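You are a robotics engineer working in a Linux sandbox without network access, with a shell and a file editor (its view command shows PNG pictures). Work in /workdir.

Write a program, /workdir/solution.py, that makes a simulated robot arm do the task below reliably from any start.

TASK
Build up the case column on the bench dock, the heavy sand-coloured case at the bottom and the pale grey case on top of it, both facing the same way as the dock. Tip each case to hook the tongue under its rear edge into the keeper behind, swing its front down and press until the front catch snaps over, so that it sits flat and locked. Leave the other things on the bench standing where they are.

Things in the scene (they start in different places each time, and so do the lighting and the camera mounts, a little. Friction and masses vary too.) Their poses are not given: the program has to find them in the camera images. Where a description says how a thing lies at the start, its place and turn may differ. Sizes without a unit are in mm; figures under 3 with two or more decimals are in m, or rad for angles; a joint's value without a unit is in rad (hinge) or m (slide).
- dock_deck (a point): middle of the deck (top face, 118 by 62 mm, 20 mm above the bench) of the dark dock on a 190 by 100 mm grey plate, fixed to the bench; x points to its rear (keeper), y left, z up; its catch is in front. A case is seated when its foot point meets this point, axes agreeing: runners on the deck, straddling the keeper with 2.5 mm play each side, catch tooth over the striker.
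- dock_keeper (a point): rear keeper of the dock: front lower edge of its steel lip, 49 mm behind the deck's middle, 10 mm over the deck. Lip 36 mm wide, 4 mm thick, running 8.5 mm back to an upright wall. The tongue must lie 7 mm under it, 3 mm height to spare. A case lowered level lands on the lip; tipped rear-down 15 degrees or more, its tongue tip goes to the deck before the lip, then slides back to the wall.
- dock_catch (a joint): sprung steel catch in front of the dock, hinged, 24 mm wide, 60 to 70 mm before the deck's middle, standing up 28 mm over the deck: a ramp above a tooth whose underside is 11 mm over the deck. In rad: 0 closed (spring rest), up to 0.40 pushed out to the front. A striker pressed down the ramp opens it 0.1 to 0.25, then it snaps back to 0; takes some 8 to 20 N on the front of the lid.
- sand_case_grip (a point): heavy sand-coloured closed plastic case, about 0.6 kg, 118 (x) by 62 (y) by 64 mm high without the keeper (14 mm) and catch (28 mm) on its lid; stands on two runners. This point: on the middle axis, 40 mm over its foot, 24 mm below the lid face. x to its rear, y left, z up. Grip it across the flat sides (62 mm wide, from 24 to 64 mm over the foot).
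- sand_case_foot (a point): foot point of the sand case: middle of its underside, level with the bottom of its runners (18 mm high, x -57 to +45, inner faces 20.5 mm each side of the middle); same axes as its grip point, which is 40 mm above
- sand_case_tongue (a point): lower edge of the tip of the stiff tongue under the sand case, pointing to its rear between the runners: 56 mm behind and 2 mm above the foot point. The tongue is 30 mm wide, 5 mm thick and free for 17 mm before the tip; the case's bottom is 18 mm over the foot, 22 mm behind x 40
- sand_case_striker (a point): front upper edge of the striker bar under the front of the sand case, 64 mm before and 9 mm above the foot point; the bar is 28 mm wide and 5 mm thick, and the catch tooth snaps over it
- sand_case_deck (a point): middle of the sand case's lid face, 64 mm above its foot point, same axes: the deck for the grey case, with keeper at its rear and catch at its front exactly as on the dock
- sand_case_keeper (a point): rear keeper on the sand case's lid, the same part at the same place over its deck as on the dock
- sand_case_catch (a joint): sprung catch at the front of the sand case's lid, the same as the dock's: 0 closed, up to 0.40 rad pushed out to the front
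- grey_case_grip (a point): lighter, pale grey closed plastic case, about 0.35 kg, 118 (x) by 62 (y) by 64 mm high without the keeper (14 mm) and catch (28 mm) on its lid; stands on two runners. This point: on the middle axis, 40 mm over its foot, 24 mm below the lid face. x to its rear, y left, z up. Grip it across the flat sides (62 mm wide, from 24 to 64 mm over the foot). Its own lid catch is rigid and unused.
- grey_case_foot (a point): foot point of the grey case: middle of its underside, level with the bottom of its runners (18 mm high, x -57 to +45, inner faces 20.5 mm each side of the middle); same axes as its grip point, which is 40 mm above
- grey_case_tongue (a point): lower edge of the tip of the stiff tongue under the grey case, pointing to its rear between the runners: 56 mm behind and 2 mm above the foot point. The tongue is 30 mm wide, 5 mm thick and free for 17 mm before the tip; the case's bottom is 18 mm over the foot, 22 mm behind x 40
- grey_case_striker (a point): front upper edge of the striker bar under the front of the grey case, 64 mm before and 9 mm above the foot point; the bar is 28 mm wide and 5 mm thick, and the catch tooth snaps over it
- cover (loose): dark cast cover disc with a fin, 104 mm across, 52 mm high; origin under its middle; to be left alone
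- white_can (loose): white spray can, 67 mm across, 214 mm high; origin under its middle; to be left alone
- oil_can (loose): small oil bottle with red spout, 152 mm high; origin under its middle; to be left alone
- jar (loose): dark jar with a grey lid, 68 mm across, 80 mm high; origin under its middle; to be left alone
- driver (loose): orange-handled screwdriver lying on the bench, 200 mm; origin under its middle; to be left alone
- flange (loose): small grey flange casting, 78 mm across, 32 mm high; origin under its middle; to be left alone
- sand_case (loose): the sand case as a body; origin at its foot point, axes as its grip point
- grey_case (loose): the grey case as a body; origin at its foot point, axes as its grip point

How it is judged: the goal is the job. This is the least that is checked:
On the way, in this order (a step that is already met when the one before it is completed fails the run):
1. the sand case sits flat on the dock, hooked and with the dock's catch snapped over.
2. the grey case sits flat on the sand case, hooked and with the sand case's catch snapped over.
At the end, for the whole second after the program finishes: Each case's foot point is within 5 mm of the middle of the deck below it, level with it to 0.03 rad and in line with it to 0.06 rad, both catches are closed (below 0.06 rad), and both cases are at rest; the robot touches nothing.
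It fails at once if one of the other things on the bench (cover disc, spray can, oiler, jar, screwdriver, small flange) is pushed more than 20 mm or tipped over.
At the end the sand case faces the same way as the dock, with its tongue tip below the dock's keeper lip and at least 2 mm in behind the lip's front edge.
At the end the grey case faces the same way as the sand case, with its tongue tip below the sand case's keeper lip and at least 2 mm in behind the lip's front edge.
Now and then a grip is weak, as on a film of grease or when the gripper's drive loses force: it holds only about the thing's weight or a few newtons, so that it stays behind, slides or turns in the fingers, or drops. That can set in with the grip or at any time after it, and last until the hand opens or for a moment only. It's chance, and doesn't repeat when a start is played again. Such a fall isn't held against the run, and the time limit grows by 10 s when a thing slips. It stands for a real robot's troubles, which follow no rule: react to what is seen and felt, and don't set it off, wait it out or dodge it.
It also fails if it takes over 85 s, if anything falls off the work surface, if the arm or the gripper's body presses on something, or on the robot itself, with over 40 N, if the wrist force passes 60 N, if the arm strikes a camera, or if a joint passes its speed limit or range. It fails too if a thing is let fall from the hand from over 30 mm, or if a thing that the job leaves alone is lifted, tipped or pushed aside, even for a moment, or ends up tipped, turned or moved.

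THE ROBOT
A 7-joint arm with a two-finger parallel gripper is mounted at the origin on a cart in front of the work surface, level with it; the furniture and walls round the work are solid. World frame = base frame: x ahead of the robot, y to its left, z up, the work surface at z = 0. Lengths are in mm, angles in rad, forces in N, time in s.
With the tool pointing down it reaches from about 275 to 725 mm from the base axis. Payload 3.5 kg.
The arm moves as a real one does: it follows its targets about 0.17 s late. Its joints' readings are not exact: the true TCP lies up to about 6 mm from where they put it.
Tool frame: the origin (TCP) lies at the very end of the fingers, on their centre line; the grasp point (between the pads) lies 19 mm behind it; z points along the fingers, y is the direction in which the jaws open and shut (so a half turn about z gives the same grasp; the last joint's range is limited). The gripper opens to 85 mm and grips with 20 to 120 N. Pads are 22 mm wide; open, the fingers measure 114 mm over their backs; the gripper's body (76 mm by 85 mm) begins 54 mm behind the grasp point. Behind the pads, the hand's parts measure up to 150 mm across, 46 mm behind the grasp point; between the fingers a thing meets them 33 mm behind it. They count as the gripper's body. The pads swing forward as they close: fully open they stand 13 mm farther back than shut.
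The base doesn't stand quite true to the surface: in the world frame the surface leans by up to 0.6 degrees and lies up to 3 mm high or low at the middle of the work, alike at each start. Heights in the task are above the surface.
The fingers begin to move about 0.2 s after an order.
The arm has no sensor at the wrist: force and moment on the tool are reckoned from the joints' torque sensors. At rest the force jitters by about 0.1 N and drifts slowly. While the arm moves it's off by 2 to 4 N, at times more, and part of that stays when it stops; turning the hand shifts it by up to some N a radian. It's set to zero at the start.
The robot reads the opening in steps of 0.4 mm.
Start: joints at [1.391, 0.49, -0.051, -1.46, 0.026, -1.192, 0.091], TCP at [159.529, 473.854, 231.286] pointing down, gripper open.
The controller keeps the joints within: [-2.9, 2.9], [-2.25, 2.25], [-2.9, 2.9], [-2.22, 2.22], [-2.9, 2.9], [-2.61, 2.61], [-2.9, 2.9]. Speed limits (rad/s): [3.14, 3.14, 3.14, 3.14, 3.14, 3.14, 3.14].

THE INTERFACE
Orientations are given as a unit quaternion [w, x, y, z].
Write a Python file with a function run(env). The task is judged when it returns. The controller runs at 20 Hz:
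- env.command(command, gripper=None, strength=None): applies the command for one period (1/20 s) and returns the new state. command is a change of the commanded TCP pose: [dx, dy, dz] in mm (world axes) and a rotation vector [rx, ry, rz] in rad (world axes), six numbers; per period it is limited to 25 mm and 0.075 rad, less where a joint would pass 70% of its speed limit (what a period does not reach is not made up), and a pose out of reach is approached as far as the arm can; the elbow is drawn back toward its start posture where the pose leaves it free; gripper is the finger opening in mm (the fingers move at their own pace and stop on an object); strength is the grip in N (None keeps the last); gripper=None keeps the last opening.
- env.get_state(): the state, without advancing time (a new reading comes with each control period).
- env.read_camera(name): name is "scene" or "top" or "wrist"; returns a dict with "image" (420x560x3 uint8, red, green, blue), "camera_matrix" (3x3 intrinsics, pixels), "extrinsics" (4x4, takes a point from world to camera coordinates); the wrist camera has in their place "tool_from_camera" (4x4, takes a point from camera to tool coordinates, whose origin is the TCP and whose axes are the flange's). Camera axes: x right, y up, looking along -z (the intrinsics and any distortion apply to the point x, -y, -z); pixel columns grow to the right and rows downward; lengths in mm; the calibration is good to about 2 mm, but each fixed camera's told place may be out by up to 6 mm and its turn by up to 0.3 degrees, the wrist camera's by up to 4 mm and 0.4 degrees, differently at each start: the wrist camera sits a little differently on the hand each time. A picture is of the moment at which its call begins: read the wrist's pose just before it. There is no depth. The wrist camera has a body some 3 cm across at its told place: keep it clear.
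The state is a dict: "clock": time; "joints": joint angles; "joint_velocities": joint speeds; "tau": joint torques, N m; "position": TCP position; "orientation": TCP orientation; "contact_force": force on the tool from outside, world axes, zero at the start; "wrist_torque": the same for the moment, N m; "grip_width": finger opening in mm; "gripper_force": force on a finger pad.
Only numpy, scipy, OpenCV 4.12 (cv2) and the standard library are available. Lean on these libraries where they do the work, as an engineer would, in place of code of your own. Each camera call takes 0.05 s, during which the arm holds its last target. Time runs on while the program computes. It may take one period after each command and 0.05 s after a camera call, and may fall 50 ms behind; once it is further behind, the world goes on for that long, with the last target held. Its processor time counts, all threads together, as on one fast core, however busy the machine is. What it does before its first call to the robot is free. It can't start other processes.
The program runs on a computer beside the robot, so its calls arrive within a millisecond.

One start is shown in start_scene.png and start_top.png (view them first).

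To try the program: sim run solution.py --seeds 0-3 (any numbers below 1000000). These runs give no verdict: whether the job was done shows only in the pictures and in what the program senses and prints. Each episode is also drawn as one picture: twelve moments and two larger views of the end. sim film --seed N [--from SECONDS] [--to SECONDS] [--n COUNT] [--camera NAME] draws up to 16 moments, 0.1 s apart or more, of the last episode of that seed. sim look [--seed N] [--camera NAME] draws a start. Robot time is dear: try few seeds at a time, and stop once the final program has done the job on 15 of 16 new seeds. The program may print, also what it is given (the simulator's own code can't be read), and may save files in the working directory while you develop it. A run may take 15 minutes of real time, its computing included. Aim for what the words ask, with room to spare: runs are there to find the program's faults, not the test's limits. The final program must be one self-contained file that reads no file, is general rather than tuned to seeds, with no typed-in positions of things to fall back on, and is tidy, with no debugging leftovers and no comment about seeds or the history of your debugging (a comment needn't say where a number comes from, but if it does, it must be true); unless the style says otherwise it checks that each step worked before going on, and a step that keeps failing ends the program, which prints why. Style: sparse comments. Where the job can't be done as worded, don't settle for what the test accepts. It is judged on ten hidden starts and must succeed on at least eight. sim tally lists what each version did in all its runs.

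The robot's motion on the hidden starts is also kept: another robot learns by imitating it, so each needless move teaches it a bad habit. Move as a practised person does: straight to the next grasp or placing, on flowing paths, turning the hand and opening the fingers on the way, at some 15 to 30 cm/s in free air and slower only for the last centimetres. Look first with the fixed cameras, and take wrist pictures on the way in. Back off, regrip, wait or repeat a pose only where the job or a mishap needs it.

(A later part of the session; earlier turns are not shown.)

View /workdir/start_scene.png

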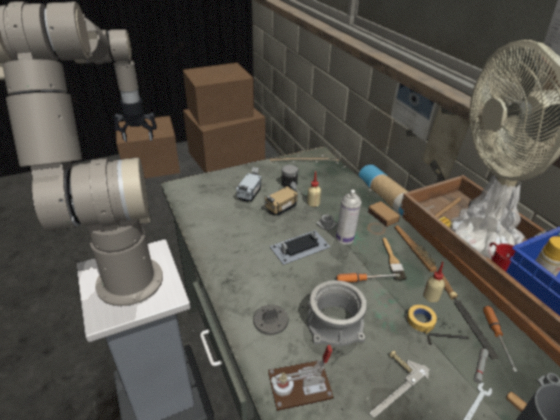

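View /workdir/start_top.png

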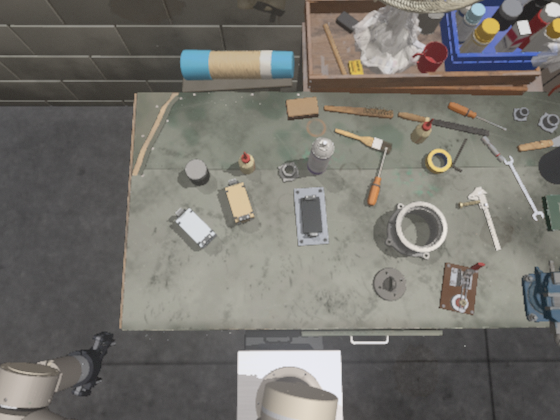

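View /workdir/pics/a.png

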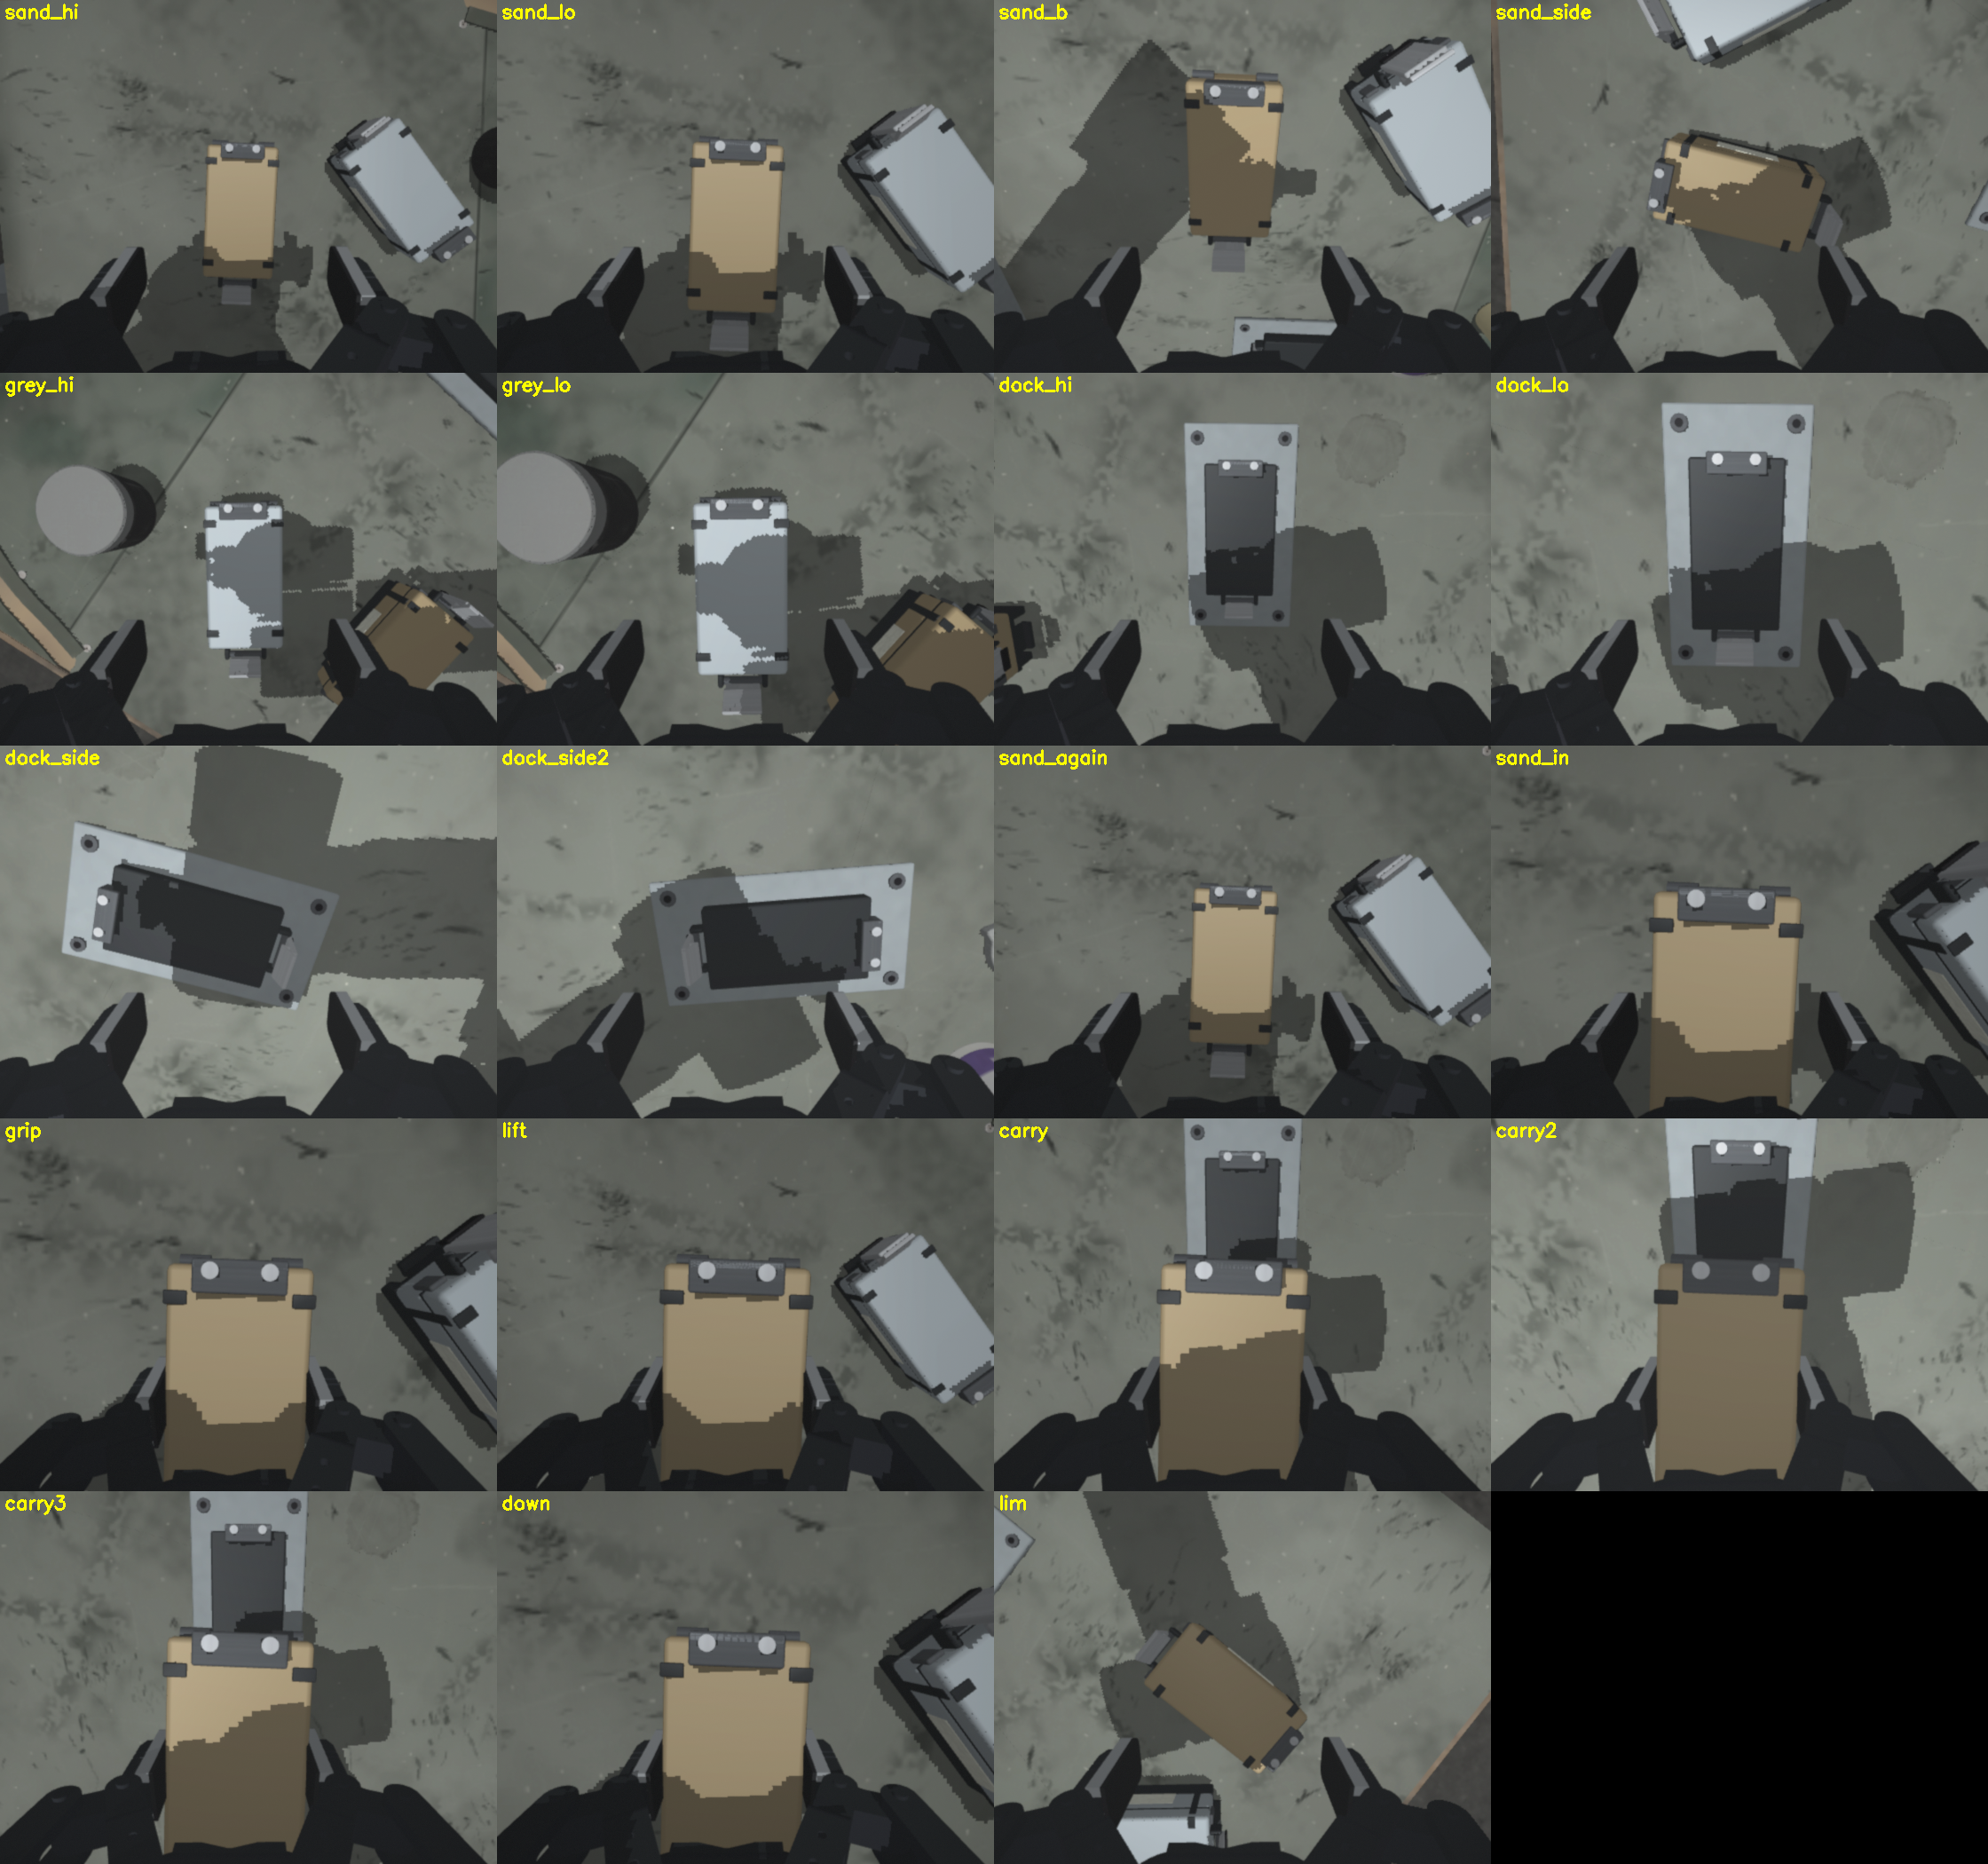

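```bash
cd /workdir; cat > kin.py <<'E'
import pickle,cv2,numpy as np
from scipy.spatial.transform import Rotation as Ro
from scipy.optimize import least_squares
np.set_printoptions(precision=3,suppress=True,linewidth=200)
log,pics=pickle.load(open('data/ex1.pkl','rb'))
Q=np.array([s['joints'] for s,_,_ in log]);P=np.array([s['position'] for s,_,_ in log]);R=Ro.from_quat([s['orientation'] for s,_,_ in log],scalar_first=True)
import itertools
best=[]
for sg in itertools.product([1,-1],repeat=3):
    Rs=[Ro.identity(len(Q))]
    for j,(ax,s) in enumerate(zip('zyzyzyz',[1,sg[0],1,sg[1],1,sg[2],1])): Rs.append(Rs[-1]*Ro.from_euler(ax,s*Q[:,j]))
    D=Rs[-1].inv()*R; e=(D*D.mean().inv()).magnitude().mean(); best.append((e,sg,D.mean().as_rotvec(),Rs))
e,sg,rv,Rs=min(best,key=lambda b:b[0]);print(e,sg,rv)
A=np.concatenate([Rs[0].as_matrix()[:,:,2:]]+[Rs[k].as_matrix()[:,:,[0,2]] for k in (3,5,7)],2).reshape(-1,7)
x=np.linalg.lstsq(A,P.ravel(),rcond=None)[0];print(x,np.std(A@x-P.ravel()))
for s,p,q in log[8:60]: print('%.2f'%s['clock'],p,s['position'],s['joint_velocities'][:2])
im={t:c['image'] for t,s,c in pics}
z=lambda t,x,y,w,h,f:cv2.resize(im[t][y:y+h,x:x+w],None,fx=f,fy=f,interpolation=cv2.INTER_CUBIC)
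cv2.imwrite('pics/a.png',np.hstack([z('sand_lo',200,140,150,270,4),z('grey_lo',200,125,150,270,4),z('dock_lo',180,0,200,360,3)])[...,::-1])
L=[]
for i in range(16):
    d=pickle.load(open(f'data/s{i}.pkl','rb'));L.append(cv2.resize(np.clip(d['wrist']['image'][260:420,40:520]*1.6,0,255).astype(np.uint8),None,fx=1,fy=1))
cv2.imwrite('pics/b.png',np.vstack([np.hstack(L[i*4:i*4+4]) for i in range(4)])[...,::-1])
E
python3 kin.py
```

View /workdir/pics/a.png

View /workdir/pics/b.png

View /workdir/pics/film_32_0.png

```text
2.347465783422753e-16 (1, -1, -1) [-0.     0.     3.142]
[293.368   9.694 375.011 -40.586 343.204  18.907 301.104] 32.196435596349126
0.45 [158.18  473.387 227.179] [158.227 473.395 227.223] [0.001 0.   ]
0.50 [158.18  473.387 227.179] [158.207 473.398 227.211] [ 0. -0.]
0.60 [158.668 473.128 227.091] [158.229 473.401 227.23 ] [0. 0.]
0.65 [160.102 472.369 226.835] [158.208 473.398 227.209] [0. 0.]
0.70 [162.437 471.132 226.417] [158.217 473.406 227.225] [-0.005 -0.002]
0.75 [165.628 469.442 225.847] [158.485 473.586 227.351] [-0.03  -0.019]
0.80 [169.631 467.322 225.131] [160.071 474.033 228.091] [-0.064 -0.052]
0.85 [174.399 464.797 224.279] [162.932 473.22  228.765] [-0.101 -0.061]
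0.90 [179.888 461.889 223.297] [166.587 471.213 228.84 ] [-0.136 -0.063]
0.95 [186.053 458.624 222.195] [170.627 468.66  228.464] [-0.165 -0.065]
1.05 [192.848 455.025 220.98 ] [180.565 462.955 227.195] [-0.185 -0.047]
1.10 [200.23  451.116 219.661] [184.866 460.47  226.589] [-0.149 -0.042]
1.15 [208.152 446.92  218.244] [188.494 458.792 225.903] [-0.19  -0.046]
1.20 [216.569 442.462 216.74 ] [193.795 456.38  224.975] [-0.259 -0.048]
1.25 [225.437 437.765 215.154] [200.606 452.857 223.78 ] [-0.302 -0.05 ]
1.30 [234.711 432.854 213.496] [208.175 448.764 222.466] [-0.34 -0.05]
1.35 [244.345 427.751 211.774] [216.363 444.363 221.043] [-0.377 -0.046]
1.40 [254.294 422.482 209.995] [225.044 439.758 219.532] [-0.409 -0.04 ]
1.50 [264.514 417.069 208.168] [243.422 429.759 216.381] [-0.393 -0.015]
1.55 [274.958 411.537 206.3  ] [250.642 425.428 215.1  ] [-0.311 -0.017]
1.60 [285.584 405.91  204.401] [256.678 422.763 213.977] [-0.374 -0.01 ]
1.65 [296.344 400.211 202.477] [264.993 418.765 212.553] [-0.477  0.004]
1.70 [307.194 394.464 200.537] [274.837 413.533 210.978] [-0.523  0.002]
1.75 [318.09  388.693 198.589] [285.031 408.074 209.665] [-0.555 -0.002]
1.80 [328.985 382.923 196.641] [296.035 402.198 208.602] [-0.593  0.016]
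1.85 [339.836 377.176 194.701] [307.268 396.125 207.132] [-0.612  0.048]
1.95 [350.596 371.477 192.778] [328.416 384.295 203.172] [-0.537  0.075]
2.00 [361.221 365.85  190.878] [336.012 378.989 201.199] [-0.416  0.05 ]
2.05 [371.666 360.318 189.011] [342.342 375.667 199.675] [-0.478  0.061]
2.10 [381.886 354.905 187.184] [350.59  370.993 197.813] [-0.573  0.097]
2.15 [391.835 349.636 185.405] [360.334 365.701 196.026] [-0.599  0.107]
2.20 [401.469 344.533 183.682] [370.374 360.451 194.357] [-0.613  0.122]
2.25 [410.743 339.622 182.025] [380.429 355.041 192.513] [-0.617  0.134]
2.30 [419.611 334.925 180.439] [390.31  349.664 190.669] [-0.605  0.139]
2.40 [428.028 330.467 178.934] [409.02  339.281 187.127] [-0.49   0.137]
2.45 [435.95  326.271 177.518] [415.763 335.11  185.661] [-0.364  0.092]
2.50 [443.331 322.362 176.198] [421.607 333.055 184.862] [-0.388  0.1  ]
2.55 [450.127 318.762 174.983] [428.542 329.96  183.754] [-0.444  0.13 ]
2.60 [456.292 315.497 173.881] [435.907 325.932 182.456] [-0.44   0.137]
2.65 [461.781 312.59  172.9  ] [443.005 322.035 181.181] [-0.422  0.139]
2.70 [466.549 310.065 172.047] [449.74  318.348 179.856] [-0.396  0.136]
2.75 [470.551 307.945 171.332] [455.969 314.874 178.606] [-0.36   0.127]
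2.85 [473.742 306.255 170.761] [466.394 309.002 176.536] [-0.248  0.096]
2.90 [476.078 305.018 170.344] [469.633 307.121 175.798] [-0.164  0.063]
2.95 [477.512 304.259 170.087] [471.873 306.724 175.487] [-0.14   0.055]
3.00 [478. 304. 170.] [474.056 306.239 175.122] [-0.136  0.056]
3.05 [478. 304. 170.] [476.181 305.41  174.753] [-0.106  0.045]
3.10 [478. 304. 170.] [477.695 304.767 174.474] [-0.065  0.028]
3.15 [478. 304. 170.] [478.444 304.505 174.277] [-0.033  0.015]
3.20 [478. 304. 170.] [478.71  304.509 174.191] [-0.016  0.005]
3.25 [478. 304. 170.] [478.796 304.624 174.193] [-0.008  0.   ]
3.30 [478. 304. 170.] [478.85  304.739 174.237] [-0.006  0.   ]
```

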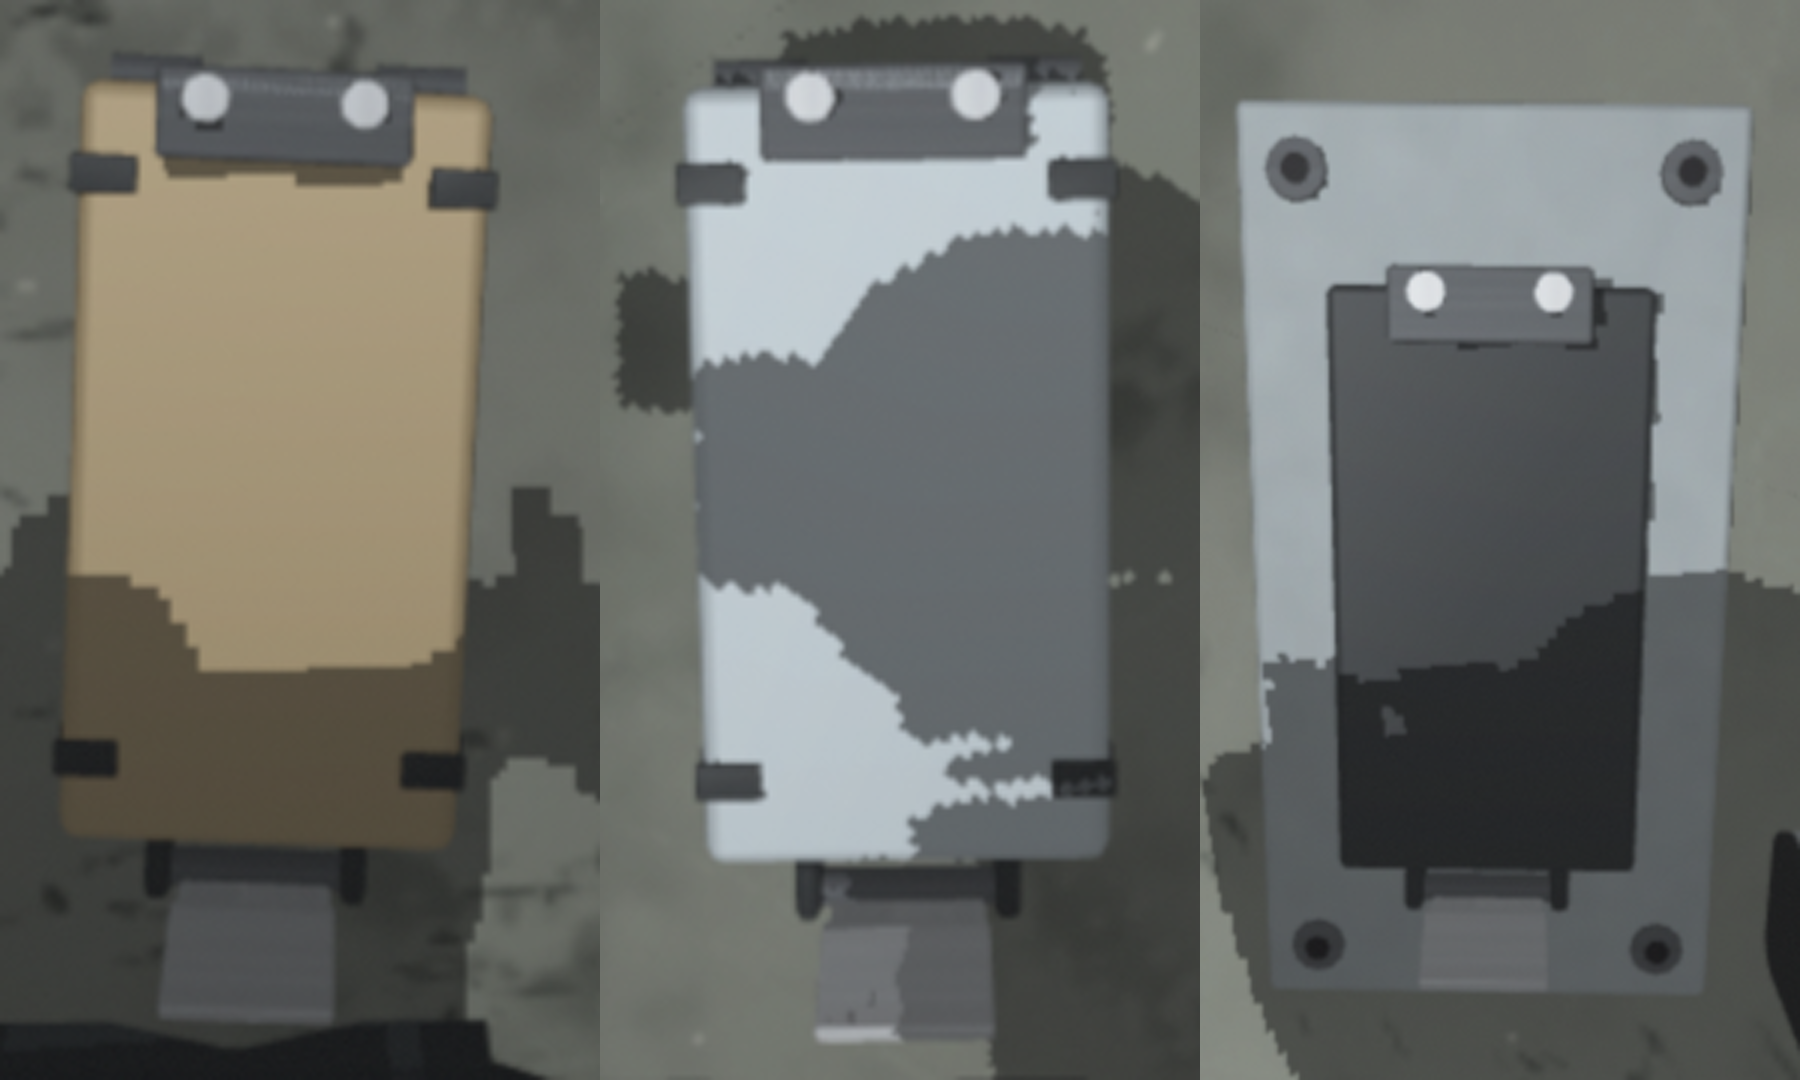

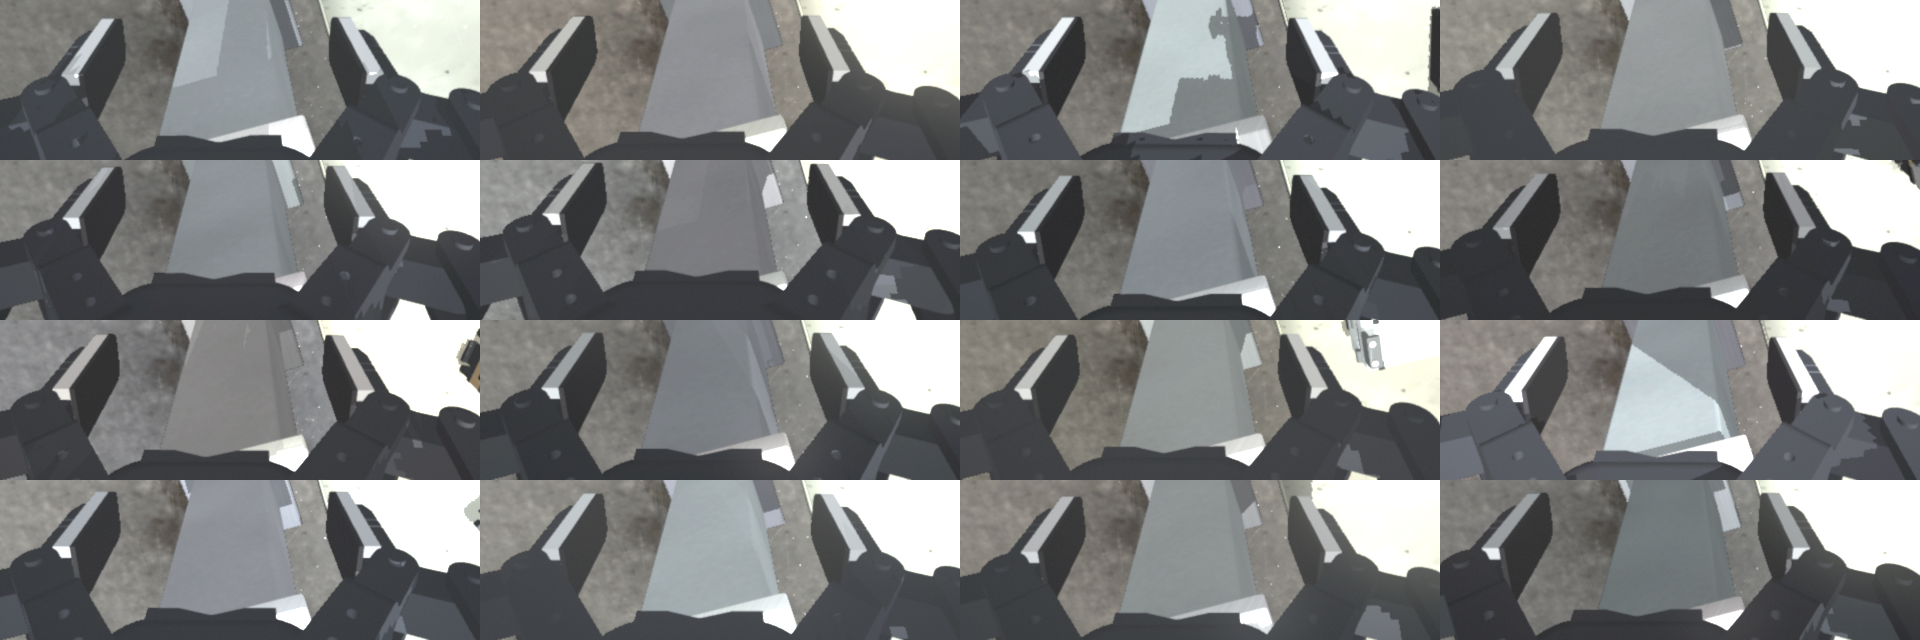

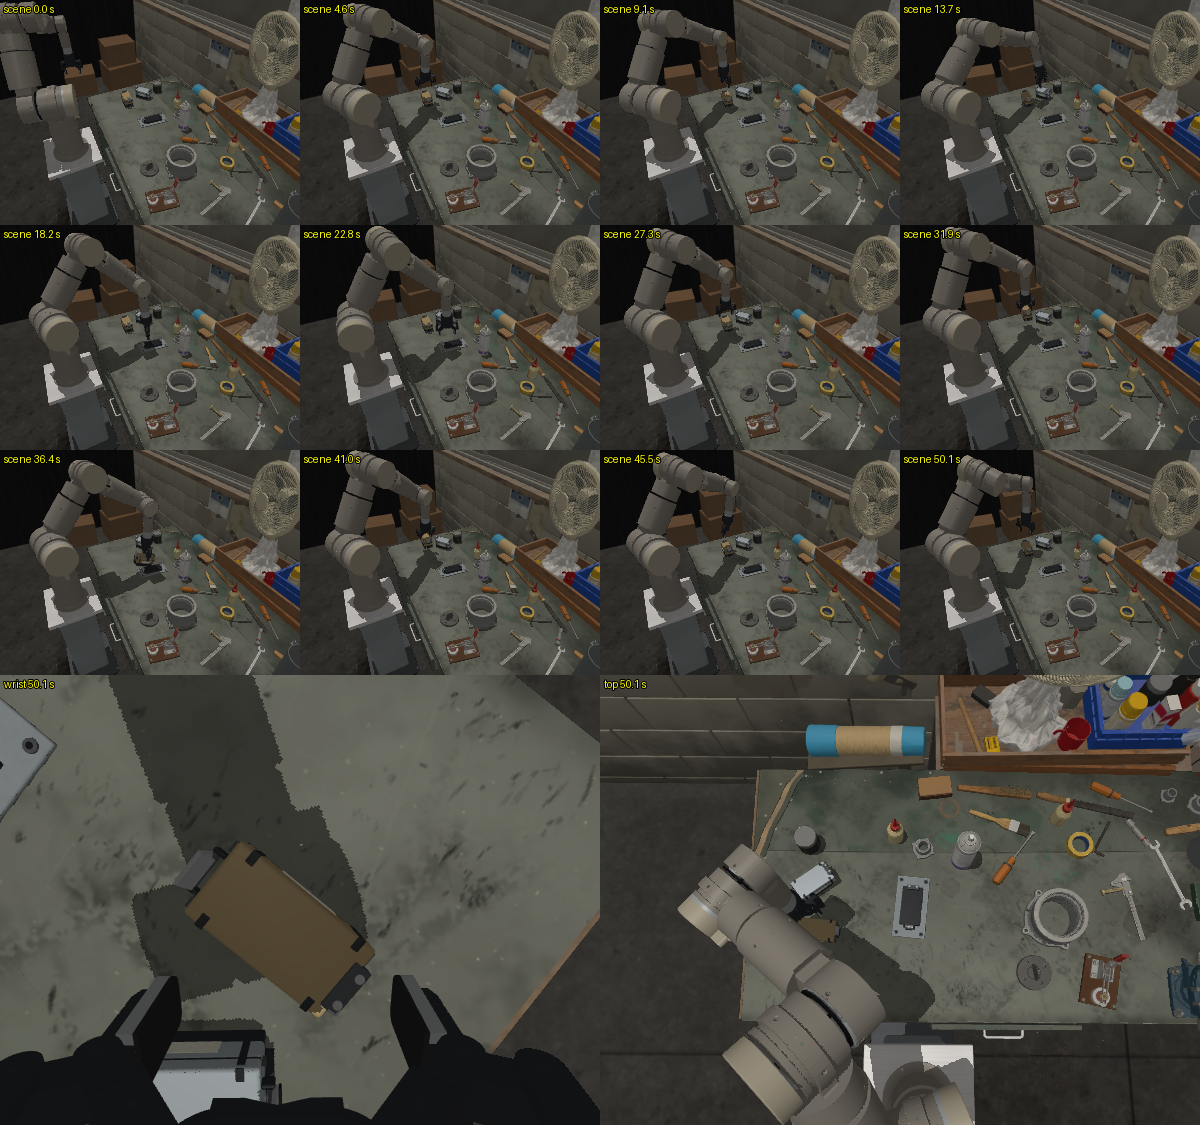

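```bash
cd /workdir; cat > kin.py <<'E'
import pickle,cv2,numpy as np
from scipy.spatial.transform import Rotation as Ro
np.set_printoptions(precision=3,suppress=True,linewidth=200)
log,pics=pickle.load(open('data/ex1.pkl','rb'))
Q=np.array([s['joints'] for s,_,_ in log]);P=np.array([s['position'] for s,_,_ in log])
Rs=[Ro.identity(len(Q))]
for j,(ax,s) in enumerate(zip('zyzyzyz',[1,1,1,-1,1,-1,1])): Rs.append(Rs[-1]*Ro.from_euler(ax,s*Q[:,j]))
cols=[(0,2),(1,0),(1,1),(2,0),(2,2),(3,0),(3,1),(4,0),(4,2),(5,0),(5,1),(6,0),(6,2),(7,0),(7,1),(0,0),(0,1)]
A=np.stack([Rs[k].as_matrix()[:,:,a] for k,a in cols],2).reshape(-1,len(cols))
x=np.linalg.lstsq(A,P.ravel(),rcond=None)[0];print(list(zip(cols,x.round(2))),np.std(A@x-P.ravel()))
E
python3 kin.py
cat > meas.py <<'E'
import pickle,cv2,numpy as np
from scipy.spatial.transform import Rotation as Ro
from scipy.optimize import least_squares
np.set_printoptions(precision=2,suppress=True,linewidth=200)
log,pics=pickle.load(open('data/ex1.pkl','rb'))
def T(p,R):
    M=np.eye(4);M[:3,:3]=R.as_matrix();M[:3,3]=p;return M
def X(v): return T(v[:3],Ro.from_rotvec(v[3:6]))
V=[(t,T(s['position'],Ro.from_quat(s['orientation'],scalar_first=True)),c) for t,s,c in pics]
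def proj(W,c,d,P):
    E=np.linalg.inv(W@c['tool_from_camera']@X(d));q=(P@E[:3,:3].T+E[:3,3])*[1,-1,-1];u=q@c['camera_matrix'].T
    return u[...,:2]/u[...,2:]
def rect(W,c,d,O,z,hx,hy,s):
    x,y=np.meshgrid(np.arange(hx,-hx,-s),np.arange(hy,-hy,-s),indexing='ij')
    P=np.stack([x,y,np.full(x.shape,z)],-1)@O[:3,:3].T+O[:3,3]
    u=proj(W,c,d,P).astype(np.float32);return cv2.remap(c['image'],u[...,0],u[...,1],cv2.INTER_CUBIC)
if __name__=='__main__':
  O={'s':T([478,304,0],Ro.from_euler('z',87,degrees=True)),'d':T([555,23,20],Ro.from_euler('z',-5,degrees=True))}
  L=[rect(W,c,np.zeros(6),O[t[0]],64 if t[0]=='s' else 0,110,60,.5) for t,W,c in V if (t[:4] in('sand','dock')) ]
  print([t for t,W,c in V if (t[:4] in('sand','dock'))])
  while len(L)%7:L.append(L[0]*0)
  cv2.imwrite('pics/a.png',np.vstack([np.hstack(L[i:i+7]) for i in range(0,len(L),7)])[...,::-1])
E
python3 meas.py
```

View /workdir/pics/a.png

```text
[((0, 2), np.float64(344.71)), ((1, 0), np.float64(-0.0)), ((1, 1), np.float64(119.4)), ((2, 0), np.float64(0.0)), ((2, 2), np.float64(416.69)), ((3, 0), np.float64(-0.0)), ((3, 1), np.float64(-99.33)), ((4, 0), np.float64(0.0)), ((4, 2), np.float64(331.13)), ((5, 0), np.float64(-0.0)), ((5, 1), np.float64(-76.06)), ((6, 0), np.float64(-0.0)), ((6, 2), np.float64(361.09)), ((7, 0), np.float64(-0.0)), ((7, 1), np.float64(0.0)), ((0, 0), np.float64(-0.0)), ((0, 1), np.float64(0.0))] 4.218158205790588e-13
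['sand_hi_m', 'sand_hi_m', 'sand_hi_m', 'sand_hi_m', 'sand_hi_m', 'sand_hi', 'sand_lo', 'sand_b', 'sand_side', 'dock_hi_m', 'dock_hi_m', 'dock_hi_m', 'dock_hi_m', 'dock_hi_m', 'dock_hi', 'dock_lo', 'dock_side', 'dock_side2', 'sand_again', 'sand_in']
```

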